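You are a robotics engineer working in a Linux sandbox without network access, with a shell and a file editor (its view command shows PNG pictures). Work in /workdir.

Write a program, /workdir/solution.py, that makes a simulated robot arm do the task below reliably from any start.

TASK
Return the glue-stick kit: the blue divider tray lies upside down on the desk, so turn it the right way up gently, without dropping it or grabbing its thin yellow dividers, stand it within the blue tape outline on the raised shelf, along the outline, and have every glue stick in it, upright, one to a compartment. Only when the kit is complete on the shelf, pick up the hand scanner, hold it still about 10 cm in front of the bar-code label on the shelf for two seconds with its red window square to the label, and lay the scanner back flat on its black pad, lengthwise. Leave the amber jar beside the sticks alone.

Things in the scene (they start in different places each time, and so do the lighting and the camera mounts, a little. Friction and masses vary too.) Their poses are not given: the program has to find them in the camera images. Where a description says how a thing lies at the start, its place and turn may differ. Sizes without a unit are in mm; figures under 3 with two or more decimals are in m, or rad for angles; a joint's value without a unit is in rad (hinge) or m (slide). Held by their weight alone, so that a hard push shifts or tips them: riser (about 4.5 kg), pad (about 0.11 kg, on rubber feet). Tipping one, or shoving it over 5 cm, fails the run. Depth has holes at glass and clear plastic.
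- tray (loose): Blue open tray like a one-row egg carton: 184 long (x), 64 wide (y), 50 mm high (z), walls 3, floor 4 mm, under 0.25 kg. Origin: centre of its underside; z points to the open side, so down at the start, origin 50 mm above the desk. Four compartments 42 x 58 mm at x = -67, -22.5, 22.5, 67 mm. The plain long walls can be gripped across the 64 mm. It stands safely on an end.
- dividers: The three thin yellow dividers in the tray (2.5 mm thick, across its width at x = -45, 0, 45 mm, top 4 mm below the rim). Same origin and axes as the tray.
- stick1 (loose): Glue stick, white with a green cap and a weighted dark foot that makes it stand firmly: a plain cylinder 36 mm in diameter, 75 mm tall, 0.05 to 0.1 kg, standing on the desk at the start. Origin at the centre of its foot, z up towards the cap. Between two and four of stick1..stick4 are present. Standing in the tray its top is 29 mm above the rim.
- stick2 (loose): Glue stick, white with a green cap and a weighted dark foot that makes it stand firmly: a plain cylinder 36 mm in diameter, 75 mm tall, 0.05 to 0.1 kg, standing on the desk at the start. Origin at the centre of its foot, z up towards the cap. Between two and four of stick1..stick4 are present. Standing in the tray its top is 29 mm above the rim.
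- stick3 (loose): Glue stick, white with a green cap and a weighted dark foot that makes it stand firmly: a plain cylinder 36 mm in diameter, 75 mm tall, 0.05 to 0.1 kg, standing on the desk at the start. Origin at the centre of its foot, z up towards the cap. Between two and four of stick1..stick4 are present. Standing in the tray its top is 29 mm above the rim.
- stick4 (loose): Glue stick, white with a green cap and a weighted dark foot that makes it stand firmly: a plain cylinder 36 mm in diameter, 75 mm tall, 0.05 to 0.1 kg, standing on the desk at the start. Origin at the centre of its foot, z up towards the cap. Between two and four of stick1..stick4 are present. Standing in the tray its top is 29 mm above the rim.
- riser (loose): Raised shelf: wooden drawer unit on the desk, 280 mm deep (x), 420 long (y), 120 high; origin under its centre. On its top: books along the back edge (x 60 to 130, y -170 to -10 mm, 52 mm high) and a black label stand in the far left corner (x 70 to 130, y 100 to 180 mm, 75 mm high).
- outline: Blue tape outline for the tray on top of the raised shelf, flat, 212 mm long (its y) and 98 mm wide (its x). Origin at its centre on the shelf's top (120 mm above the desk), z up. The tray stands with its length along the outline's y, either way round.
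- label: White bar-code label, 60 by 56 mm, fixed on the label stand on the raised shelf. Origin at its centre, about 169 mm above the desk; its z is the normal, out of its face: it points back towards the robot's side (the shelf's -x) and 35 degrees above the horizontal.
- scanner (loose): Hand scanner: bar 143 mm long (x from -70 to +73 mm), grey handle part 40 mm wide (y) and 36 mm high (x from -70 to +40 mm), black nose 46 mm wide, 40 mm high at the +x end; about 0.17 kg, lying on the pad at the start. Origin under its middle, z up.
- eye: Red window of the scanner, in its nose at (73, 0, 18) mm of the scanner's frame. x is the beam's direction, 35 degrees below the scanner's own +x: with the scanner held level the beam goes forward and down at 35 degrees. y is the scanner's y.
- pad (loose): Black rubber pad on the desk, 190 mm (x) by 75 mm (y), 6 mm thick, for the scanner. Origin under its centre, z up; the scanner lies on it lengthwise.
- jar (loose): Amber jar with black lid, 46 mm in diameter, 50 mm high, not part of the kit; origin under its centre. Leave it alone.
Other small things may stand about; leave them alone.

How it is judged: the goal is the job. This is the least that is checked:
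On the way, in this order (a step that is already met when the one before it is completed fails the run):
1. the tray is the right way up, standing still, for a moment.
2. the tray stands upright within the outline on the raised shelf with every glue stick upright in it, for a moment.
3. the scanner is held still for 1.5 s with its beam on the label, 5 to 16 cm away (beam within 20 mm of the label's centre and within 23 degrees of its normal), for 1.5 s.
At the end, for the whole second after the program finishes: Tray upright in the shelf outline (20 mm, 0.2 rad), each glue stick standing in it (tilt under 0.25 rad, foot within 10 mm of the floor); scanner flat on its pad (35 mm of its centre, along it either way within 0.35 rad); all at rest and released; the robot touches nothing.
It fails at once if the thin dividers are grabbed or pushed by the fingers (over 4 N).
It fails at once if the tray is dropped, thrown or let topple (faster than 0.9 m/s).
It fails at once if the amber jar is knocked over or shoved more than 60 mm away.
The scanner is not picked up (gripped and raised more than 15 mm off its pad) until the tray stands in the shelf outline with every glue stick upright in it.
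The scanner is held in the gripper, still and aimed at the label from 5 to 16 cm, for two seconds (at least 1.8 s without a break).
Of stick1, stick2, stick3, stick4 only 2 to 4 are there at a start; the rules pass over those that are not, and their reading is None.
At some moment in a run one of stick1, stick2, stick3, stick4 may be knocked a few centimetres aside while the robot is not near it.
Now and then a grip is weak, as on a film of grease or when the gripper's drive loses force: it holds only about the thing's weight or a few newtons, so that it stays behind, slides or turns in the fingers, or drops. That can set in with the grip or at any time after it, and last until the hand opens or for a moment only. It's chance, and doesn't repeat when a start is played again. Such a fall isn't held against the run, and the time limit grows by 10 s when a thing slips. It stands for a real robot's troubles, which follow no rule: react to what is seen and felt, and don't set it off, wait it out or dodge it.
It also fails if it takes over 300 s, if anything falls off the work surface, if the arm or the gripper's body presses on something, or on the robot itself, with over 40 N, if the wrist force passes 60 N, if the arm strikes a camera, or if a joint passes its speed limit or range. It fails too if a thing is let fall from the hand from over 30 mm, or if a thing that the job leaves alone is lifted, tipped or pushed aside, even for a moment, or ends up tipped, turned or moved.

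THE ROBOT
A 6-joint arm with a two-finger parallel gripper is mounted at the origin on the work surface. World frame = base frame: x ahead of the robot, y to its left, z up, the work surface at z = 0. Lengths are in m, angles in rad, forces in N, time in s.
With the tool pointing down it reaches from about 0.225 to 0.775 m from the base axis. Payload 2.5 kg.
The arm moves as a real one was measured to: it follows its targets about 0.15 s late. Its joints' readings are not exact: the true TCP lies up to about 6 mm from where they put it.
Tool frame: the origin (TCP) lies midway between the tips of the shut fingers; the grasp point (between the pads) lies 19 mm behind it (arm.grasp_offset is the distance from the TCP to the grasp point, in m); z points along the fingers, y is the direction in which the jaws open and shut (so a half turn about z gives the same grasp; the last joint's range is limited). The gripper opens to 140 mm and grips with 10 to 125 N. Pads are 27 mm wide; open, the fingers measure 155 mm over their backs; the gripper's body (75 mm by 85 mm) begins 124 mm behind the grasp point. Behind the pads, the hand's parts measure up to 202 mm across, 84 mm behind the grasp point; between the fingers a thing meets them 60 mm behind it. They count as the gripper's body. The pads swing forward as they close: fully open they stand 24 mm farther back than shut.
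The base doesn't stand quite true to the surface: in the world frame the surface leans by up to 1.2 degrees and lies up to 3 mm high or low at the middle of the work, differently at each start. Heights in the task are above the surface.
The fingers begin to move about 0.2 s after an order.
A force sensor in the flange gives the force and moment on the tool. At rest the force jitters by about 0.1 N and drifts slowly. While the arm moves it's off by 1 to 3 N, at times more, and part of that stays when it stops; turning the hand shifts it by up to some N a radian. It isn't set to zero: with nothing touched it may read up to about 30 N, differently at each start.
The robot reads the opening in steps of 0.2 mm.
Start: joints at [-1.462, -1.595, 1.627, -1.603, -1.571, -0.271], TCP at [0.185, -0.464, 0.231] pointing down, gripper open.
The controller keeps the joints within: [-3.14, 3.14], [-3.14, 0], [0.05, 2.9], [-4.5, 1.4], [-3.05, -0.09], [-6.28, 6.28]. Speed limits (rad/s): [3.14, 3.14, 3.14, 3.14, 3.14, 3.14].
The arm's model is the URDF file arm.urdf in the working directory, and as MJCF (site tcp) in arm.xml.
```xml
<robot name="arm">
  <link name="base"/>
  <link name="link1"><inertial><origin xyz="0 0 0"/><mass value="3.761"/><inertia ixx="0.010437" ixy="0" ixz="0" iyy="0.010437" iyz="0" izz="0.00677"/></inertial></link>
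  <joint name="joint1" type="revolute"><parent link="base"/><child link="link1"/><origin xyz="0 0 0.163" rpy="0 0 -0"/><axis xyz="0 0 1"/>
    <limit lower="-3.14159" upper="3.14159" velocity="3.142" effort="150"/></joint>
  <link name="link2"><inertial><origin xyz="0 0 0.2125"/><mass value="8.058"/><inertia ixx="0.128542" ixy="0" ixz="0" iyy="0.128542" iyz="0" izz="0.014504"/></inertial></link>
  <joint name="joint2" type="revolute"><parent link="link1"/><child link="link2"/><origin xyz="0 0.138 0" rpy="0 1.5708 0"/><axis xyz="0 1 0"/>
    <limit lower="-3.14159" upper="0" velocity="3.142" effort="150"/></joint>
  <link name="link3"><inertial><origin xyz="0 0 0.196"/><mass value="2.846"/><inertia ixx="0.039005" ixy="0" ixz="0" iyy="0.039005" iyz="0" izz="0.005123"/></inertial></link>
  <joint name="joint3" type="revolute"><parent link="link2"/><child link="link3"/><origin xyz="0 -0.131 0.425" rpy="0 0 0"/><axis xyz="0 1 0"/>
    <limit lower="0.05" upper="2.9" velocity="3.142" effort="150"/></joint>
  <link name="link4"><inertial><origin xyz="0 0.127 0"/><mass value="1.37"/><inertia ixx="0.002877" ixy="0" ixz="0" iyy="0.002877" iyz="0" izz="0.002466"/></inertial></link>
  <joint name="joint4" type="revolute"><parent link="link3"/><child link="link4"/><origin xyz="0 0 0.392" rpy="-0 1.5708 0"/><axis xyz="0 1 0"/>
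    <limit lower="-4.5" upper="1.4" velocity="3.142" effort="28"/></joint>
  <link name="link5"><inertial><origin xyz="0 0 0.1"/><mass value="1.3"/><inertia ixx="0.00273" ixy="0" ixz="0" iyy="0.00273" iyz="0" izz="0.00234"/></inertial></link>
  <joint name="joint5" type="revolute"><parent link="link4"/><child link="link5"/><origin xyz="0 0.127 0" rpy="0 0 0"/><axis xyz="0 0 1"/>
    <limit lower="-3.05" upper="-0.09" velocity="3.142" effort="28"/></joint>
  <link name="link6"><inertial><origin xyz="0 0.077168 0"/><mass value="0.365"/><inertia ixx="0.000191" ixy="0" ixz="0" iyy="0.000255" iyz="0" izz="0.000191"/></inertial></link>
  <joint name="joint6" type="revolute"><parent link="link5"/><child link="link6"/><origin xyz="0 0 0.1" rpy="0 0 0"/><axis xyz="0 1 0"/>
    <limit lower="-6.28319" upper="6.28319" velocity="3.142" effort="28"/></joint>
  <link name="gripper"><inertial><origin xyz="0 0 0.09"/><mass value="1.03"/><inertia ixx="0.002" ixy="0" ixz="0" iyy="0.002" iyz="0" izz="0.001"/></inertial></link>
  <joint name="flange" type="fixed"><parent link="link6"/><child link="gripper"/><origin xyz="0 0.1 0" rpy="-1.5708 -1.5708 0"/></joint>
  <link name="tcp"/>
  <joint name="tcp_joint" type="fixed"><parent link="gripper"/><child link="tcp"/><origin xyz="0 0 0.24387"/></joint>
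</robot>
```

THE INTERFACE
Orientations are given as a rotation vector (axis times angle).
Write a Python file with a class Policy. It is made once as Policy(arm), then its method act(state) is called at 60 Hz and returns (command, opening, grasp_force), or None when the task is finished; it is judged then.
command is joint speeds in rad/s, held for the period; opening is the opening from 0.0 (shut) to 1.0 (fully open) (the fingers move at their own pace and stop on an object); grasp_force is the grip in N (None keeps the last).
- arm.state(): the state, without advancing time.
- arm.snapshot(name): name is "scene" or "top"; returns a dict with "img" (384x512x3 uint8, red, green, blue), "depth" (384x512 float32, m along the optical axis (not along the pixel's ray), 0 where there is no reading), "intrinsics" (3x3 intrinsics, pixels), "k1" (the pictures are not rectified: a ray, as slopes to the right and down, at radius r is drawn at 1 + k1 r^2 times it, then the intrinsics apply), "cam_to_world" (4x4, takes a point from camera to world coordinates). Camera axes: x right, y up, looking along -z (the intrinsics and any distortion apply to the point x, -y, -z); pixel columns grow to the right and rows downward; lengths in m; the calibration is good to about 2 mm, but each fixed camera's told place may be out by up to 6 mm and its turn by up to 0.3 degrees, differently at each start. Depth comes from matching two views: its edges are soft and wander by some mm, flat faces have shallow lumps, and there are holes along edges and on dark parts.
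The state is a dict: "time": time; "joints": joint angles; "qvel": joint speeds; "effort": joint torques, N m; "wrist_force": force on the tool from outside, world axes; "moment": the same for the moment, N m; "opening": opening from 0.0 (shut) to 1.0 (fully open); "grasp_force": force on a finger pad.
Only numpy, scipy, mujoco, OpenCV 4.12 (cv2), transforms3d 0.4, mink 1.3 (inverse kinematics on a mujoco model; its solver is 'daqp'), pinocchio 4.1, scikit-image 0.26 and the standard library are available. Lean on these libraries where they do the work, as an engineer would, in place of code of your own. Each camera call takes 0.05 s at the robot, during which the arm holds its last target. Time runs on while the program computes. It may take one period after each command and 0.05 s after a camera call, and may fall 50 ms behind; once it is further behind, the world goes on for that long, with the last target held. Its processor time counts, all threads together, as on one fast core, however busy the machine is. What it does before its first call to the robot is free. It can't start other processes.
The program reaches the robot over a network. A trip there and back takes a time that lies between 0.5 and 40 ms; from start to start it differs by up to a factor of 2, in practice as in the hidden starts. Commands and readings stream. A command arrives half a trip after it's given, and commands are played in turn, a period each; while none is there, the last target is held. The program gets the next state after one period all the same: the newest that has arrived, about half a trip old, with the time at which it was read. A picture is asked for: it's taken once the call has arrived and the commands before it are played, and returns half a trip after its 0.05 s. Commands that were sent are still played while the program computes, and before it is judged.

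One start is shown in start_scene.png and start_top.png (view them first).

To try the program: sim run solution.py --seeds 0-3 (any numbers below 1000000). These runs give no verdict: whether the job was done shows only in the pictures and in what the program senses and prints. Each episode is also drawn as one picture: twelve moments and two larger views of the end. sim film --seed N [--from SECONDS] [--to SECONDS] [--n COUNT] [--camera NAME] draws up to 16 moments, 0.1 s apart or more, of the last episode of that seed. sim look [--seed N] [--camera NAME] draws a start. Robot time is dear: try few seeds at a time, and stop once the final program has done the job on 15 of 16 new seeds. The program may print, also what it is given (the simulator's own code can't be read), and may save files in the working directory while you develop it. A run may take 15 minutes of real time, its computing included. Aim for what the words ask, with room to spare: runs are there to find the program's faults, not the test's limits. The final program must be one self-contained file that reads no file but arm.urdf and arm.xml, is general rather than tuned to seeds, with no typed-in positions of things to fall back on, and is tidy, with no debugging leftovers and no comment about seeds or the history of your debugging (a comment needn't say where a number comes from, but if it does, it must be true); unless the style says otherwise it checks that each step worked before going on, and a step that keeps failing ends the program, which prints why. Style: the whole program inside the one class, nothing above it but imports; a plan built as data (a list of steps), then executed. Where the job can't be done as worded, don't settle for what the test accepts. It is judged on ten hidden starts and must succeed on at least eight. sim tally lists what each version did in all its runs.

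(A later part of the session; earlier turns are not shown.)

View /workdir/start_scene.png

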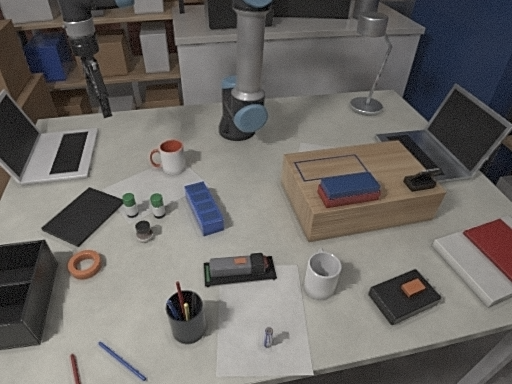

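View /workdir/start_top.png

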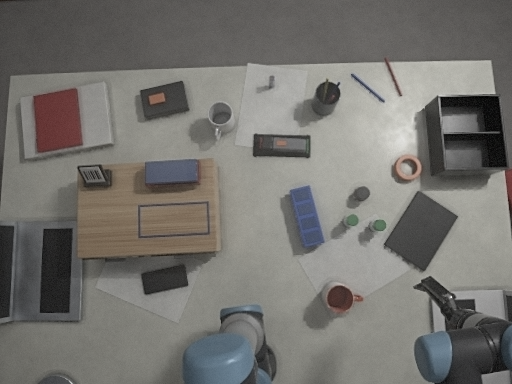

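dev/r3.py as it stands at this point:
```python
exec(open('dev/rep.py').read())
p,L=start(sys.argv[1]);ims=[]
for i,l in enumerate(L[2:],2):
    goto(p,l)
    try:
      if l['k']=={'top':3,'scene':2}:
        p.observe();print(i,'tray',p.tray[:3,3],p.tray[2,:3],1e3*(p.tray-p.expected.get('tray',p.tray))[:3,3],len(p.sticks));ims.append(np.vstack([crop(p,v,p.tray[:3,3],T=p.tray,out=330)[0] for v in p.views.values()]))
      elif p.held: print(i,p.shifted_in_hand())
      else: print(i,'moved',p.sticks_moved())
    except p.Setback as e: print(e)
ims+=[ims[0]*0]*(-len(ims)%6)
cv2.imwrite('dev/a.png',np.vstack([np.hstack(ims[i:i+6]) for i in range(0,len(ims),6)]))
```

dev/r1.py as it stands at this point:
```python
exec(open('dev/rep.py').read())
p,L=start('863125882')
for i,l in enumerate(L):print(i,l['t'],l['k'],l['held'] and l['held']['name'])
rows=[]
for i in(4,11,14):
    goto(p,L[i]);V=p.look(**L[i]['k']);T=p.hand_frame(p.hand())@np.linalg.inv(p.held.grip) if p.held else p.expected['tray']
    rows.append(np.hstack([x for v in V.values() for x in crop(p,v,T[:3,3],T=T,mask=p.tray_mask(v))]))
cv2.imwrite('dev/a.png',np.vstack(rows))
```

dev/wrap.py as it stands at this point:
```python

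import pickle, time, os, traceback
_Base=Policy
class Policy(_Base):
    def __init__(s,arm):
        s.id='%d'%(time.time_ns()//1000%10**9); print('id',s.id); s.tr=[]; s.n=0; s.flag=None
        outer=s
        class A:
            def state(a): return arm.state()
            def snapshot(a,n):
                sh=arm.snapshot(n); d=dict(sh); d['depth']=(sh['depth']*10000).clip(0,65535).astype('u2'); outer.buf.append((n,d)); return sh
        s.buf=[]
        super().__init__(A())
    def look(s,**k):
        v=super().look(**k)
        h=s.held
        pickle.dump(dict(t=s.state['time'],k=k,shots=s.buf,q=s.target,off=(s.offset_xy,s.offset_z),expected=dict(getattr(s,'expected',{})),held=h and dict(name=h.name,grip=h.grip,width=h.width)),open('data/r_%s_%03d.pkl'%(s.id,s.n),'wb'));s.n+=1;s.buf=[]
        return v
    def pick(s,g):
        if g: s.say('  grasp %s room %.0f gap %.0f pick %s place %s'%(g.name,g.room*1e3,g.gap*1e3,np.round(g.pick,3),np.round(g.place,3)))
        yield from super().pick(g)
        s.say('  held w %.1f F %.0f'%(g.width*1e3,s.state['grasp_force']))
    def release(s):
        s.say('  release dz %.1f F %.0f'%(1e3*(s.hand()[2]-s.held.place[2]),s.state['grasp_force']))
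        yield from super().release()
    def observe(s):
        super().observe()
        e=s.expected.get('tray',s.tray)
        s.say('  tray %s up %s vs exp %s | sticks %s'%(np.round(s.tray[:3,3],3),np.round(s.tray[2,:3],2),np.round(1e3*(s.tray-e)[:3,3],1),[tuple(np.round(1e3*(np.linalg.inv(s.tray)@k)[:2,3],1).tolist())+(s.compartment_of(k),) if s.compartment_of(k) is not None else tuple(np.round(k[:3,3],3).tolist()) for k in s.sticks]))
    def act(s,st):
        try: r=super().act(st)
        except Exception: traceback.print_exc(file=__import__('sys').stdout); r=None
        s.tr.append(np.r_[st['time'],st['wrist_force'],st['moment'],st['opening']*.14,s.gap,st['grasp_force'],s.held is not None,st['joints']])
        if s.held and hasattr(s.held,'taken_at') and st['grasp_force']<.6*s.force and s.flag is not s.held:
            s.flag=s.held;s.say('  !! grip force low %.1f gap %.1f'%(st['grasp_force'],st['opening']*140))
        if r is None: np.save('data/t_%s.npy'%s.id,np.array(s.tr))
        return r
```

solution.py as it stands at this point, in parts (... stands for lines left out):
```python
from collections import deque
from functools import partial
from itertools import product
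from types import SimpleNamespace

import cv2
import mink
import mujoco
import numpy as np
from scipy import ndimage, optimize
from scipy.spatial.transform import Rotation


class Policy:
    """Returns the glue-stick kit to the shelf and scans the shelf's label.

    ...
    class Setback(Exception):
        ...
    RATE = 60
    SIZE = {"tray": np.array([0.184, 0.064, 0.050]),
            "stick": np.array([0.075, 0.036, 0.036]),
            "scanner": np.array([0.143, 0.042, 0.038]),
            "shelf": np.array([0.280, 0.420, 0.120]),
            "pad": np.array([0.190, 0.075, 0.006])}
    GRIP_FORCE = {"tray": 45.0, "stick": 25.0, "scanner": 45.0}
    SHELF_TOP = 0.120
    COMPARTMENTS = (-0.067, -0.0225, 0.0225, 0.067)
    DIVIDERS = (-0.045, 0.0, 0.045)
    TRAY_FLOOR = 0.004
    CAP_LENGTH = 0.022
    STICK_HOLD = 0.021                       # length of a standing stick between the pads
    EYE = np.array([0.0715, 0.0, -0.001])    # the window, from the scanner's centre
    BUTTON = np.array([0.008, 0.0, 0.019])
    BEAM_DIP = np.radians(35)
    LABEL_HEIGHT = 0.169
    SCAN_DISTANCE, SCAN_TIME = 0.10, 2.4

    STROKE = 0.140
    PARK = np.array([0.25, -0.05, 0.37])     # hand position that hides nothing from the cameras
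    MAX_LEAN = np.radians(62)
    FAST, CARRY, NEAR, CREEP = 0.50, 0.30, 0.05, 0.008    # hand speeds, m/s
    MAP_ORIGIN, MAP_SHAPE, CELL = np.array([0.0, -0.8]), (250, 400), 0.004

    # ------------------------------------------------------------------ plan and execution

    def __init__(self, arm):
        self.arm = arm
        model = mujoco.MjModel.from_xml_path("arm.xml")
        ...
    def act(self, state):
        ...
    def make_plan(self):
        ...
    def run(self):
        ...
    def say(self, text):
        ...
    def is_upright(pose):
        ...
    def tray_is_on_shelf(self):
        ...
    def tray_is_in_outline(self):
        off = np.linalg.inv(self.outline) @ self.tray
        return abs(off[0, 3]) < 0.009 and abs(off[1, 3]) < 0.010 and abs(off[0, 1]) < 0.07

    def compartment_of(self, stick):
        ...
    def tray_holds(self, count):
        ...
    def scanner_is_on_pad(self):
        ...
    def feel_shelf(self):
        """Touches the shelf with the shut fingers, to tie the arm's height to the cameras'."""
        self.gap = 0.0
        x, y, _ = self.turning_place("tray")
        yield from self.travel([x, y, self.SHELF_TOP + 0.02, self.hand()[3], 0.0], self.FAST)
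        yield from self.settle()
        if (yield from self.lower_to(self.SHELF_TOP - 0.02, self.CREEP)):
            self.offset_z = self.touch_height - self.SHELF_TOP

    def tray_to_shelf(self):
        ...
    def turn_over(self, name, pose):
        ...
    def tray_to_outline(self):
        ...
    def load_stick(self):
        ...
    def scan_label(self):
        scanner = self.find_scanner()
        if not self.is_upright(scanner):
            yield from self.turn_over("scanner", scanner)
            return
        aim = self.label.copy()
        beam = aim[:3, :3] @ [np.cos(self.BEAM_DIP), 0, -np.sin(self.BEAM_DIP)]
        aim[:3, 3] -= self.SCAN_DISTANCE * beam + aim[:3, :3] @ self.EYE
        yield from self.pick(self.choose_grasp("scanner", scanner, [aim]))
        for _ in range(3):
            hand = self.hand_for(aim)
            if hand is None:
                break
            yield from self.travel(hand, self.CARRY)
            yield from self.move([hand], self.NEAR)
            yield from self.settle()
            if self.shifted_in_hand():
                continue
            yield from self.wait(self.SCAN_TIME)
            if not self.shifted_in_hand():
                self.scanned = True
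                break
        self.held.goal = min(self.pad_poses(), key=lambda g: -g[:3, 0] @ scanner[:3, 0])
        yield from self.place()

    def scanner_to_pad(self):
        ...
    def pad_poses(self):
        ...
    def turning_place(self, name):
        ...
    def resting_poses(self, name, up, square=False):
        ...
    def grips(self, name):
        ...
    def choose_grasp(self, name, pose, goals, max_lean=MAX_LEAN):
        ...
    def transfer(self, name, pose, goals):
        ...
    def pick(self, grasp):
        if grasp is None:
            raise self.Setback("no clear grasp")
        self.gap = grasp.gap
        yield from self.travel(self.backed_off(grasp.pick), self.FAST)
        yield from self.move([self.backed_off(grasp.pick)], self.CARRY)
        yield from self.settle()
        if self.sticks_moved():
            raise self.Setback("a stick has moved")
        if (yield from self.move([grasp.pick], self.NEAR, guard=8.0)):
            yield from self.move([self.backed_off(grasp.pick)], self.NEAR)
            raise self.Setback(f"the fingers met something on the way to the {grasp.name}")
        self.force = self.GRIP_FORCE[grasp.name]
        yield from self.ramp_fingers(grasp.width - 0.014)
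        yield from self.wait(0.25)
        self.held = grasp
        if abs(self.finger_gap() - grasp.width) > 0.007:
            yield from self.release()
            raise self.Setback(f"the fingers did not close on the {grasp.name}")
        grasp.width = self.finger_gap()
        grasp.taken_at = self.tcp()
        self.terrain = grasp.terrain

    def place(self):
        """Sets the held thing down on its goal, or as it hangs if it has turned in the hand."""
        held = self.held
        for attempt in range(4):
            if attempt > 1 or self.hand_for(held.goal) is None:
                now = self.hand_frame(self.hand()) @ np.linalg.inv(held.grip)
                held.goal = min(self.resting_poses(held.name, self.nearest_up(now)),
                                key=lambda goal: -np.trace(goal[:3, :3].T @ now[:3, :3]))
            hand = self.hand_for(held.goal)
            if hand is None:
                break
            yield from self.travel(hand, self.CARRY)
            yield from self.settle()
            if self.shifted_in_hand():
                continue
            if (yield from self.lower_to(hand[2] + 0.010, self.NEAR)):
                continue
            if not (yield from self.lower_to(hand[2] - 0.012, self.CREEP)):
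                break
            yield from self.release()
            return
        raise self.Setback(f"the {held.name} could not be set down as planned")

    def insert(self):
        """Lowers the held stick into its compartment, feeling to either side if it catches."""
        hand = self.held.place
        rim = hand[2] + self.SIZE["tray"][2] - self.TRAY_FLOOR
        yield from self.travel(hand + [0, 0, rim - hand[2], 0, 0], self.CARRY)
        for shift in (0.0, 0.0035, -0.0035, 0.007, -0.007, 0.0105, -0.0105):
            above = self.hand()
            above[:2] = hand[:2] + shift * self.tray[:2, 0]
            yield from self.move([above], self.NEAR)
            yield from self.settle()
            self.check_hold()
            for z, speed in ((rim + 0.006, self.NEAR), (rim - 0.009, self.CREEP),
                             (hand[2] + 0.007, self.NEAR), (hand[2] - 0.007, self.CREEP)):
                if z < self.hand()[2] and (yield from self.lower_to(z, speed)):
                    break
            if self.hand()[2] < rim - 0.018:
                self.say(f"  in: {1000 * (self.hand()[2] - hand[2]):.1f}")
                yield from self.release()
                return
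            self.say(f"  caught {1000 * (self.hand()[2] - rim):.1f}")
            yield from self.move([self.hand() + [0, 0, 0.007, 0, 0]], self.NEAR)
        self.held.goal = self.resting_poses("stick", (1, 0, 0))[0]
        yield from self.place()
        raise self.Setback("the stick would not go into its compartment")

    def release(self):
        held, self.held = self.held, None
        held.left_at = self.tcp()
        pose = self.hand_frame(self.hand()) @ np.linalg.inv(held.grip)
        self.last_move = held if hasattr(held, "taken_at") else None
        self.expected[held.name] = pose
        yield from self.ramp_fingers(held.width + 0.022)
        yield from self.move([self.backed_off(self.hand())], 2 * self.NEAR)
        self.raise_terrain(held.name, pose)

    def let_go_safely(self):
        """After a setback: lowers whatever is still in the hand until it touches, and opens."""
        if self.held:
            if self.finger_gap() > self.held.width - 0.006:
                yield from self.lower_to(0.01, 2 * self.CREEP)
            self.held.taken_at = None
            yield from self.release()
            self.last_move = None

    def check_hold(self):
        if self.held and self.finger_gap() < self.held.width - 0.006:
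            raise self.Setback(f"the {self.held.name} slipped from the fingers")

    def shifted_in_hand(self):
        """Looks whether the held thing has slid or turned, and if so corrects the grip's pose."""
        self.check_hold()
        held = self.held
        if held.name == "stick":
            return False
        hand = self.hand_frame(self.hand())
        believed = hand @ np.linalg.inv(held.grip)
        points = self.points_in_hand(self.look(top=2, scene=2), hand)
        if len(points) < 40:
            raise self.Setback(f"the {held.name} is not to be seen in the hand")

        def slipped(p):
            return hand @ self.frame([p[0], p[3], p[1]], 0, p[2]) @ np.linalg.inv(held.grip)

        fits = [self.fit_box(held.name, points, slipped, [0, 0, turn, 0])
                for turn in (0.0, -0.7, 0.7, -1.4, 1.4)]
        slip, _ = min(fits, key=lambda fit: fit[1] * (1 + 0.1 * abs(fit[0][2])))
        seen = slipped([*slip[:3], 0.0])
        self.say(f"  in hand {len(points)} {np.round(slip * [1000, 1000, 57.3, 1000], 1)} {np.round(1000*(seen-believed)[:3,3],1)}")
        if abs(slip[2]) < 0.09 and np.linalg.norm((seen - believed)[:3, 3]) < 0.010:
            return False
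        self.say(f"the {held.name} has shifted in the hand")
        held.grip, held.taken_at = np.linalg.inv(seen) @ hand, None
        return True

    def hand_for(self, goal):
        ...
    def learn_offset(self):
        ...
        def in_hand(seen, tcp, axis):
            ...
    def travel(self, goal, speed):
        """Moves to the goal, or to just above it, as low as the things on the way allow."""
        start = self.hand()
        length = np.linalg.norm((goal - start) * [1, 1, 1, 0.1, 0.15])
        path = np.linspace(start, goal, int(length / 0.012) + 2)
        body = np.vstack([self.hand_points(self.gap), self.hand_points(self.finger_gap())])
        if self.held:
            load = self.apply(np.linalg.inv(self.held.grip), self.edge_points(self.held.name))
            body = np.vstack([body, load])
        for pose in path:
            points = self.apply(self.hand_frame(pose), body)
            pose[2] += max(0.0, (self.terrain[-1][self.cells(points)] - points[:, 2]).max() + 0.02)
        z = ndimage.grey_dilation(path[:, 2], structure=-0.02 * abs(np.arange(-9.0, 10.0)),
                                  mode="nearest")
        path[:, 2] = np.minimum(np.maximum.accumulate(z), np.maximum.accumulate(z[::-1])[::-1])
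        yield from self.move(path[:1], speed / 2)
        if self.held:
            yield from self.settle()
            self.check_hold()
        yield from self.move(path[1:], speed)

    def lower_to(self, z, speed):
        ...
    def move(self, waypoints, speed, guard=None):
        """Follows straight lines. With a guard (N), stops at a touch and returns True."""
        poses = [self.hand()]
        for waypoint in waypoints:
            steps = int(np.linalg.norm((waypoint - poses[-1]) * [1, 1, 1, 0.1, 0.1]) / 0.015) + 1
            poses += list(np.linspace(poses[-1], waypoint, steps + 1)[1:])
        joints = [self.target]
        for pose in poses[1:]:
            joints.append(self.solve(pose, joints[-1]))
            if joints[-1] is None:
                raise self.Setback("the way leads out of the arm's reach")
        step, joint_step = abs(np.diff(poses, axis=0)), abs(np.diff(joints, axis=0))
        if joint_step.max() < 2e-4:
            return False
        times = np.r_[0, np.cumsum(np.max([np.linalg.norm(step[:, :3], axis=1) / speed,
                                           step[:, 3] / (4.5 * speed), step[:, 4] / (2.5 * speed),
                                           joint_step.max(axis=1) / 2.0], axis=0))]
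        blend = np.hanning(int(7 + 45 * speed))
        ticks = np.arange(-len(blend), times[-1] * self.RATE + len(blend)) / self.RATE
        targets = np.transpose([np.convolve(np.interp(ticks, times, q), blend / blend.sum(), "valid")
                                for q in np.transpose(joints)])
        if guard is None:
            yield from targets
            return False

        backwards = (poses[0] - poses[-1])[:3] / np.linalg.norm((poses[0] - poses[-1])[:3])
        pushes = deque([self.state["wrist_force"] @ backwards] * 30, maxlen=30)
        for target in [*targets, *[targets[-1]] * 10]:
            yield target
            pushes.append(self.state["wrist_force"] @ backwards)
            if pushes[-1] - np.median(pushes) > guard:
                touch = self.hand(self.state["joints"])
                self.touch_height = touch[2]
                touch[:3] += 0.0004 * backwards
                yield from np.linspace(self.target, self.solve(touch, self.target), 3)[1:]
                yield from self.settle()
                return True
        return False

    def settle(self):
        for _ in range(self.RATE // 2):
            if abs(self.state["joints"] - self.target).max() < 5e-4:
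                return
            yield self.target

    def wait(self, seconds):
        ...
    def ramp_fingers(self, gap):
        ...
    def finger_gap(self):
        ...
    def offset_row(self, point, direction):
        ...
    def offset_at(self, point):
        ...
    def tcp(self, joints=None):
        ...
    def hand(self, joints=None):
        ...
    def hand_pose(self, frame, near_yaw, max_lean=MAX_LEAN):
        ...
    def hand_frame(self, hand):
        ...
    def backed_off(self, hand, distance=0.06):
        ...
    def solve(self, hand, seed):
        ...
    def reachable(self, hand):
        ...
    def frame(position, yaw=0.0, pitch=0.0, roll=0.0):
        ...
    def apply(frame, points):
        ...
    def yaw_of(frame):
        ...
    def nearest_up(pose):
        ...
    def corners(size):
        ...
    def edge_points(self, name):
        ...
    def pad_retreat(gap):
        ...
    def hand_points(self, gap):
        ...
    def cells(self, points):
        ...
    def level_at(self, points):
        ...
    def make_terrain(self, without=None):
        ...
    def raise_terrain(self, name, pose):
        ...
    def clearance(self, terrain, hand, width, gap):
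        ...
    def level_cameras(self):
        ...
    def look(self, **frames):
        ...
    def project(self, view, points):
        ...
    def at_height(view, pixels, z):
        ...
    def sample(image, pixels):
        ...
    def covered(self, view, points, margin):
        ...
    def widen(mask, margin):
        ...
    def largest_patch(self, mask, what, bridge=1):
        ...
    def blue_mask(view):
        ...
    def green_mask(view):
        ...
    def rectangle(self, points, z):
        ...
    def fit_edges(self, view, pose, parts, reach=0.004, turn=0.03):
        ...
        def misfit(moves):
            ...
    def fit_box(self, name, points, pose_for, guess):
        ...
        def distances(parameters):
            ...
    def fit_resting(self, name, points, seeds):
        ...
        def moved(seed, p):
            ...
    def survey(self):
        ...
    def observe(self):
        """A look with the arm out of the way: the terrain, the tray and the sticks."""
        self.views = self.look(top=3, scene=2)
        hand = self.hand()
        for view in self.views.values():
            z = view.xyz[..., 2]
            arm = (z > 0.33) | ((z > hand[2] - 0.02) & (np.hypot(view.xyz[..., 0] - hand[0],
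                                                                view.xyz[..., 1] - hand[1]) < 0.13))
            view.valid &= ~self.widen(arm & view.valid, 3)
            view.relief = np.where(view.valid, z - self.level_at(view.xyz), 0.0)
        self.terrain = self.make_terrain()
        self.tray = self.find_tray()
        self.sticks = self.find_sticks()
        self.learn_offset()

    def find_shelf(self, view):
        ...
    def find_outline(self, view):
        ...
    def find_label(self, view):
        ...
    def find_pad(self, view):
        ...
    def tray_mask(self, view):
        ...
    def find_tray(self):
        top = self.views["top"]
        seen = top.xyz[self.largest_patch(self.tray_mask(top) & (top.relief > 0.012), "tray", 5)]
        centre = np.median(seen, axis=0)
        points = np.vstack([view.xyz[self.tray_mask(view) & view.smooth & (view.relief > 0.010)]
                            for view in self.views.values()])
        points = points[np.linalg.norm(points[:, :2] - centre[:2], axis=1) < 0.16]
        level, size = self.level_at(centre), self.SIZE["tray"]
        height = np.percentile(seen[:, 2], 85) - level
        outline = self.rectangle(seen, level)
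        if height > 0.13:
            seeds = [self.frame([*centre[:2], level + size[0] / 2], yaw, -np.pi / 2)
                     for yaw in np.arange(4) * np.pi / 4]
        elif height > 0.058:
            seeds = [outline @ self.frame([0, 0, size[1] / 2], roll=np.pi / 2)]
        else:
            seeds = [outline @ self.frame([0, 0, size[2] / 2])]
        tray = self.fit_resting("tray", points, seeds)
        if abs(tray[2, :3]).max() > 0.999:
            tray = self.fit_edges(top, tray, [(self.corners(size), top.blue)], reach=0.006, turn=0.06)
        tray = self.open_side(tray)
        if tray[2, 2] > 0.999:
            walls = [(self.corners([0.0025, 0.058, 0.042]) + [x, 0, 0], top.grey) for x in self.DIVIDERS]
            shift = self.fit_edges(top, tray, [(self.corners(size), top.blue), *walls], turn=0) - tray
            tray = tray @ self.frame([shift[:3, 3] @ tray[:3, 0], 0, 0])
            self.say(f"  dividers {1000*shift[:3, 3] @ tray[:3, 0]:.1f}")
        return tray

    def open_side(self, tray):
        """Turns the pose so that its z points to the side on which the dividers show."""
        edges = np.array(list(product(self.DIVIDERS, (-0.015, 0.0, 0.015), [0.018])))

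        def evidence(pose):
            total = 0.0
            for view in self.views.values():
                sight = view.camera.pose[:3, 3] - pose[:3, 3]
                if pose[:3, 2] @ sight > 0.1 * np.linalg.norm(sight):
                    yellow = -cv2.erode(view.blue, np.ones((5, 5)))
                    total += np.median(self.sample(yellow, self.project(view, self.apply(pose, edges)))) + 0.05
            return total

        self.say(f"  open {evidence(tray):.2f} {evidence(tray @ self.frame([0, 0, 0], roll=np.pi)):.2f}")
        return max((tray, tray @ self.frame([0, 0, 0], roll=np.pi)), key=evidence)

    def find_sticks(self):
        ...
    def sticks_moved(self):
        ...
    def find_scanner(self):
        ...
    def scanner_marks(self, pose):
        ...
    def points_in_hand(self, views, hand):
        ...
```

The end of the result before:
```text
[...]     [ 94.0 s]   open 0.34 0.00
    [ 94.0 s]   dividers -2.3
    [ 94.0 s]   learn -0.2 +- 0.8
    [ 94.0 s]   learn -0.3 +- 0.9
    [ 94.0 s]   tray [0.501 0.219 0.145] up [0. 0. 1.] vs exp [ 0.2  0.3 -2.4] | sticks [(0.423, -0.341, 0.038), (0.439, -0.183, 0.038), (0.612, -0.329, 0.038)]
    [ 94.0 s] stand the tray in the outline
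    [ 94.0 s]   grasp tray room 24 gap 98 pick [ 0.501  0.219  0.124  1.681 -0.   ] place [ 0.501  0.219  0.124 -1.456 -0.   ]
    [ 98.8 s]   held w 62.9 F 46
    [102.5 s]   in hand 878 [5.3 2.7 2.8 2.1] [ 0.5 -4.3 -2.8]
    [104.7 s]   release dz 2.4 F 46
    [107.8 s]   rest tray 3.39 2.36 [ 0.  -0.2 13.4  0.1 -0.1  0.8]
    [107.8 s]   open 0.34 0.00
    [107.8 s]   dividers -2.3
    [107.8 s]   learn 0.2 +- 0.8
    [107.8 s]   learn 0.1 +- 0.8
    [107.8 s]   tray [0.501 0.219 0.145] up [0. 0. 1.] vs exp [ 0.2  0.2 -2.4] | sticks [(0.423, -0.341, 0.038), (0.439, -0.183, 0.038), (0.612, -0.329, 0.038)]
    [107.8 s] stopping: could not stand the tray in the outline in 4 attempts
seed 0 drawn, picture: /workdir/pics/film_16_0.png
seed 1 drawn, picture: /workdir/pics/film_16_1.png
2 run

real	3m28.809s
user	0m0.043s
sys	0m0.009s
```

```bash
cd /workdir; sed -i 's/abs(off\[0, 1\]) < 0.07/abs(off[0, 0]) < 0.07/' solution.py; sim film --seed 0 --from 71.5 --to 74.8 --n 12; ls data/t_*; ls data/r_72547270* | tail -1
```

```text
picture: /workdir/pics/part_0_0.png
data/t_72150851.npy
data/t_863125882.npy
data/r_72547270_015.pkl
```

View /workdir/pics/part_0_0.png

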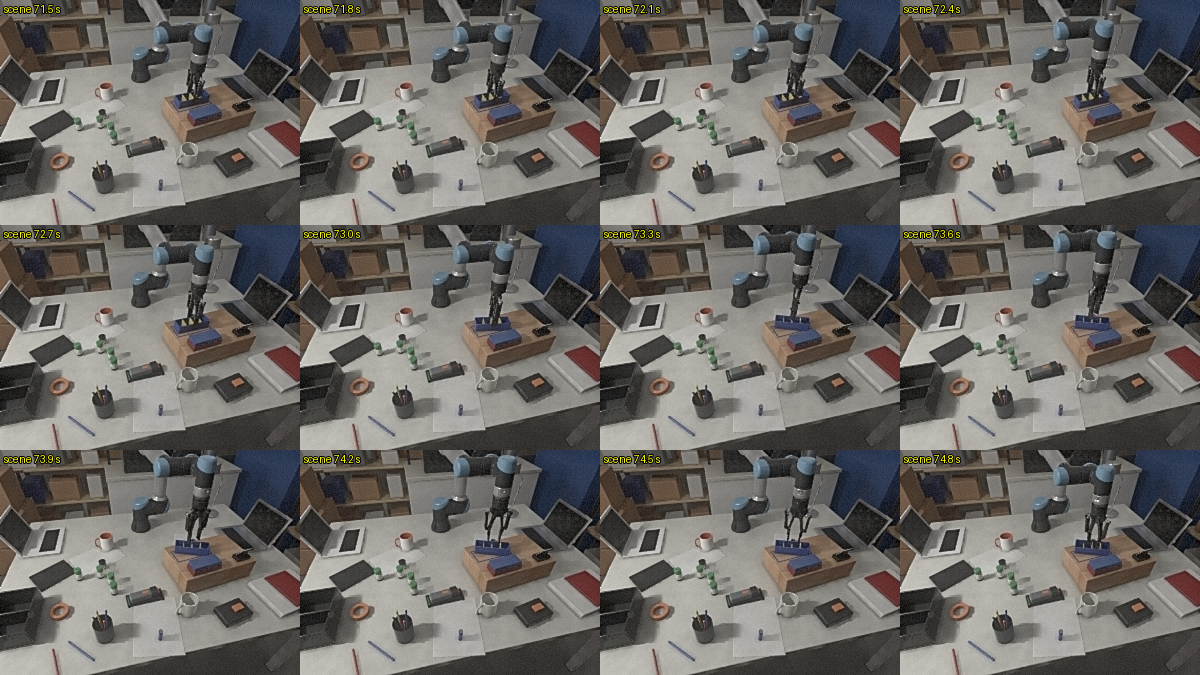

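```bash
cd /workdir; cat > dev/r4.py <<'E'
exec(open('dev/rep.py').read())
Policy.say=lambda s,t:0
rows=[]
for id in sys.argv[1:]:
  p,L=start(id);l=[l for l in L if l['k']=={'top':3,'scene':2}][-1];goto(p,l);p.observe();r=[]
  for v in p.views.values():
    c=p.project(v,p.tray[:3,3]).round().astype(int);w,h,sc=44,26,11
    im=cv2.resize(np.clip(np.dstack([v.b,v.g,v.r])*200,0,255).astype('u1')[c[1]-h:c[1]+h,c[0]-w:c[0]+w],None,fx=sc,fy=sc,interpolation=cv2.INTER_CUBIC)
    pts=[[x,y,z] for x,z in[(-.092,.025),(.092,.025),(-.045,.021),(0,.021),(.045,.021)] for y in np.linspace(-.032,.032,9)]+[[x,y,.025] for x in np.linspace(-.092,.092,20) for y in(-.032,.032)]
    for q in (p.project(v,p.apply(p.tray,pts))-c+[w,h]+.5)*sc-.5: cv2.circle(im,tuple(q.round().astype(int).tolist()),2,(0,0,255),-1)
    for s in p.sticks:
      a=np.linspace(0,6.29,20)
      for q in (p.project(v,p.apply(s,np.c_[a*0+.0375,.018*np.cos(a),.018*np.sin(a)]))-c+[w,h]+.5)*sc-.5: cv2.circle(im,tuple(q.round().astype(int).tolist()),2,(255,0,255),-1)
    r.append(im)
  rows.append(np.hstack(r))
cv2.imwrite('dev/a.png',np.vstack(rows))
E
python3 dev/r4.py 72150851 72547270
```

View /workdir/dev/a.png

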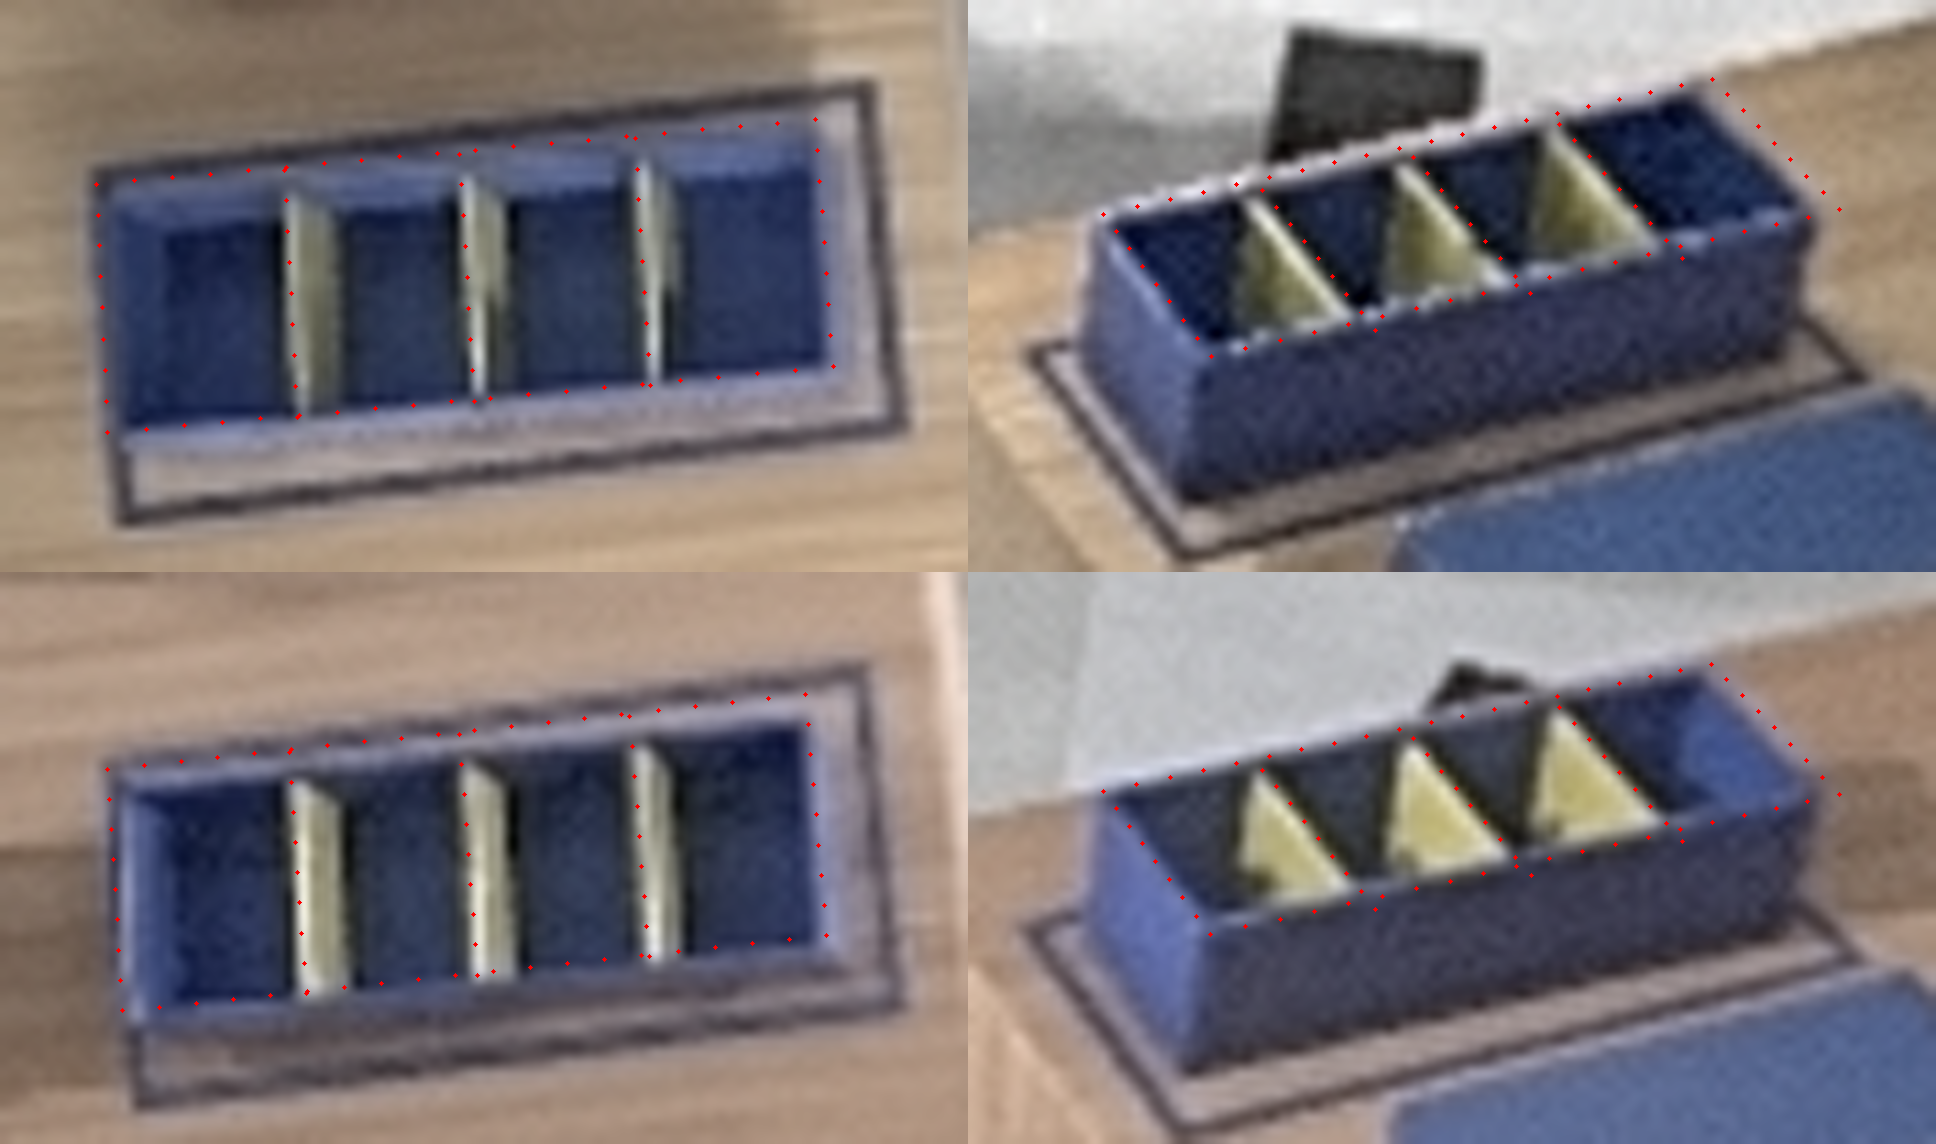

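```bash
cd /workdir; python3 - <<'E'
s=open('solution.py').read()
def rep(a,b):
    global s
    assert s.count(a)==1,a
    s=s.replace(a,b)
def between(a,b,new):
    global s
    i=s.index(a);j=s.index(b,i);s=s[:i]+new+s[j:]
rep("from scipy import ndimage, optimize","from scipy import ndimage, optimize, special")
between("        if tray[2, 2] > 0.999:\n            walls","    def open_side",'''        if tray[2, 2] < 0.999:
            return tray
        if not any(np.linalg.norm((stick - tray)[:3, 3]) < 0.085 for stick in self.sticks):
            return self.fit_dividers(top, tray)
        # Sticks hide the dividers, so the pose found before stands unless the tray has moved.
        moved = np.linalg.inv(self.tray) @ tray
        self.say(f"  moved {np.round(1000*moved[:3,3],1)} {moved[1,0]:.3f}")
        return self.tray if np.linalg.norm(moved[:3, 3]) < 0.004 and abs(moved[1, 0]) < 0.04 else tray

    def fit_dividers(self, view, tray):
        """Slides the upright tray lengthwise to match the brightness across its dividers.

        Each shows as four bands (floor, top edge, side face, floor) of unknown brightness.
        """
        top, height, half = 0.021, 0.042, 0.00125
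        eye = self.apply(np.linalg.inv(tray), view.camera.pose[:3, 3])
        shifts = np.arange(-0.005, 0.005, 0.0002)
        misfit = np.zeros(len(shifts))
        for x in self.DIVIDERS:
            slope = (eye[0] - x) / (eye[2] - top)
            side = np.sign(slope) * half + slope * height
            patch = self.corners([0.022 + abs(side), 0.034, 0]) + [x + side / 2, 0, top]
            pixels = self.covered(view, self.apply(tray, patch), 0)
            along = self.apply(np.linalg.inv(tray), self.at_height(view, pixels, tray[2, 3] + top))[:, 0]
            for i, shift in enumerate(shifts):
                edges = x + shift + np.array([-1.0, -half, half, side])
                bands = special.ndtr((along[:, None] - edges) / 0.0013)
                levels = np.linalg.lstsq(bands, view.grey[pixels], rcond=0.02)[0]
                misfit[i] += ((bands @ levels - view.grey[pixels]) ** 2).sum()
        self.say(f"  dividers {1000*shifts[misfit.argmin()]*np.sign(tray[1,0]):.1f}")
        return tray @ self.frame([shifts[misfit.argmin()], 0, 0])

''')
rep("""        self.tray = self.find_tray()
        self.sticks = self.find_sticks()
""","""        self.sticks = self.find_sticks()
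        self.tray = self.find_tray()
""")
# pick / lift / release
between("        self.force = self.GRIP_FORCE[grasp.name]","    def place(self)",'''        self.force = self.GRIP_FORCE[grasp.name]
        yield from self.ramp_fingers(grasp.width - 0.014)
        yield from self.wait(0.25)
        gripped = abs(self.finger_gap() - grasp.width) < 0.007
        if not gripped or self.grip_is_weak():
            yield from self.open_and_withdraw(grasp.gap)
            raise self.Setback(f"the fingers got no firm hold of the {grasp.name}")
        grasp.width, grasp.taken_at = self.finger_gap(), self.tcp()
        self.held, self.terrain = grasp, grasp.terrain
        yield from self.move([grasp.pick + [0, 0, 0.026, 0, 0]], 2 * self.NEAR)
        yield from self.settle()
        if self.shifted_in_hand() or self.grip_is_weak():
            yield from self.lower_to(grasp.pick[2] + 0.001, self.NEAR / 2)
            yield from self.release()
            raise self.Setback(f"the {grasp.name} did not come up firmly")

''')
between("    def release(self)","    def shifted_in_hand",'''    def release(self):
        held, self.held = self.held, None
        held.left_at, self.last_move = self.tcp(), held
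        pose = self.expected[held.name] = self.hand_frame(self.hand()) @ np.linalg.inv(held.grip)
        yield from self.open_and_withdraw(held.width + 0.022)
        self.raise_terrain(held.name, pose)

    def open_and_withdraw(self, gap):
        yield from self.ramp_fingers(gap)
        yield from self.move([self.backed_off(self.hand())], 3 * self.NEAR)

    def let_go_safely(self):
        """After a setback: sets down what is still in the hand and lifts the hand clear."""
        if self.held:
            try:
                yield from self.lower_to(0.005, 2 * self.CREEP)
                yield from self.release()
            except self.Setback as setback:
                self.say(f"setback: {setback}")
        self.held = self.last_move = None
        clear = self.hand()
        clear[2] = max(clear[2], min(clear[2] + 0.12, self.PARK[2]))
        yield from self.move([clear], self.CARRY / 2)

    def grip_is_weak(self):
        return self.state["grasp_force"] < 0.6 * self.force

    def hold_is_lost(self):
        return self.held is not None and self.finger_gap() < self.held.width - 0.006

    def check_hold(self):
        if self.hold_is_lost():
            name, self.held = self.held.name, None
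            raise self.Setback(f"the {name} slipped from the fingers")

''')
rep("""        yield from self.move(path[:1], speed / 2)
        if self.held:
            yield from self.settle()
            self.check_hold()
""","""        yield from self.move(path[:1], speed / 2)
""")
between("        step, joint_step = ","    def settle",'''        step, joint_step = np.diff(poses, axis=0), abs(np.diff(joints, axis=0))
        if joint_step.max() < 2e-4:
            return False
        durations = np.max([np.linalg.norm(step[:, :3], axis=1) / speed,
                            -step[:, 2] / (self.NEAR if self.held else speed),
                            abs(step[:, 3]) / (4.5 * speed), abs(step[:, 4]) / (2.5 * speed),
                            joint_step.max(axis=1) / 2.0], axis=0)
        times = np.r_[0, np.cumsum(durations)]
        blend = np.hanning(int(7 + 45 * speed))
        ticks = np.arange(-len(blend), times[-1] * self.RATE + len(blend)) / self.RATE
        targets = np.transpose([np.convolve(np.interp(ticks, times, q), blend / blend.sum(), "valid")
                                for q in np.transpose(joints)])

        ahead = (poses[-1] - poses[0])[:3]
        forces = deque([self.state["wrist_force"]] * 30, maxlen=30)
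        for target in [*targets, *[targets[-1]] * (10 if guard else 0)]:
            yield target
            forces.append(self.state["wrist_force"])
            push = forces[-1] - np.median(forces, axis=0)
            if guard and -push @ ahead > guard * np.linalg.norm(ahead):
                yield from self.halt(-0.0004 * ahead / np.linalg.norm(ahead))
                return True
            if self.hold_is_lost():
                yield from self.halt(np.zeros(3))
                self.check_hold()
            if self.held and np.linalg.norm(push) > self.BUMP:
                yield from self.halt(0.001 * push / np.linalg.norm(push))
                raise self.Bump(f"the {self.held.name} ran into something")
        return False

    def halt(self, relief):
        """Takes the target back to where the lagging arm is, shifted a little to unload it."""
        here = self.hand(self.state["joints"])
        self.halt_height = here[2]
        joints = self.solve(here + np.r_[relief, 0, 0], self.target)
        ticks = int(abs(joints - self.target).max() / 1.5 * self.RATE) + 2
        yield from np.linspace(self.target, joints, ticks + 1)[1:]
        yield from self.settle()

''')
rep("self.touch_height - self.SHELF_TOP","self.halt_height - self.SHELF_TOP")
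rep("""    RATE = 60
""","""    class Bump(Setback):
        \"\"\"The thing in the hand has struck something.\"\"\"

    RATE = 60
""")
rep("""    MAP_ORIGIN,""","""    BUMP = 14.0                              # sudden force that stops a carry, N
    MAP_ORIGIN,""")
rep("""            yield from self.travel(hand, self.CARRY)
            yield from self.settle()
            if self.shifted_in_hand():
                continue
            if (yield from self.lower_to(hand[2] + 0.010, self.NEAR)):
                continue
""","""            if not (yield from self.carry(hand)):
                continue
            if (yield from self.lower_to(hand[2] + 0.008, self.NEAR)):
                continue
""")
rep("""            yield from self.travel(hand, self.CARRY)
            yield from self.move([hand], self.NEAR)
            yield from self.settle()
            if self.shifted_in_hand():
                continue
""","""            if not (yield from self.carry(hand)):
                continue
            yield from self.move([hand], self.NEAR)
            yield from self.settle()
""")
rep("""    def insert(self):""","""    def carry(self, hand):
        \"\"\"Brings the held thing above its goal; returns whether it came there as it was held.\"\"\"
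        bumped = False
        try:
            yield from self.travel(hand, self.CARRY)
        except self.Bump as bump:
            self.say(str(bump))
            bumped = True
            yield from self.move([self.hand() + [0, 0, 0.02, 0, 0]], self.NEAR)
        yield from self.settle()
        return not (self.shifted_in_hand() or bumped)

    def insert(self):""")
rep("""        yield from self.travel(hand + [0, 0, rim - hand[2], 0, 0], self.CARRY)
""","""        yield from self.travel(np.r_[hand[:2], rim + 0.02, hand[3:]], self.CARRY)
""")
rep("""            self.check_hold()
            for z, speed""","""            for z, speed""")
open('solution.py','w').write(s)
w=open('dev/wrap.py').read()
w=w.replace("if r is None: np.save","if r is None or len(s.tr)%120==0: np.save")
w=w.replace("        s.say('  held w","        s.say('  lifted w")
open('dev/wrap.py','w').write(w)
E
python3 dev/r3.py 72150851 | grep -i 'divid'; python3 dev/r3.py 72547270 | grep divid; python3 dev/r4.py 72150851 72547270
```

View /workdir/dev/a.png

```text
[ 52.7 s]   dividers -1.6
[ 66.6 s]   dividers -3.2
[ 80.3 s]   dividers -3.0
[ 94.0 s]   dividers -3.6
[107.8 s]   dividers -3.6
[ 53.1 s]   dividers -0.8
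[ 67.0 s]   dividers -1.8
```

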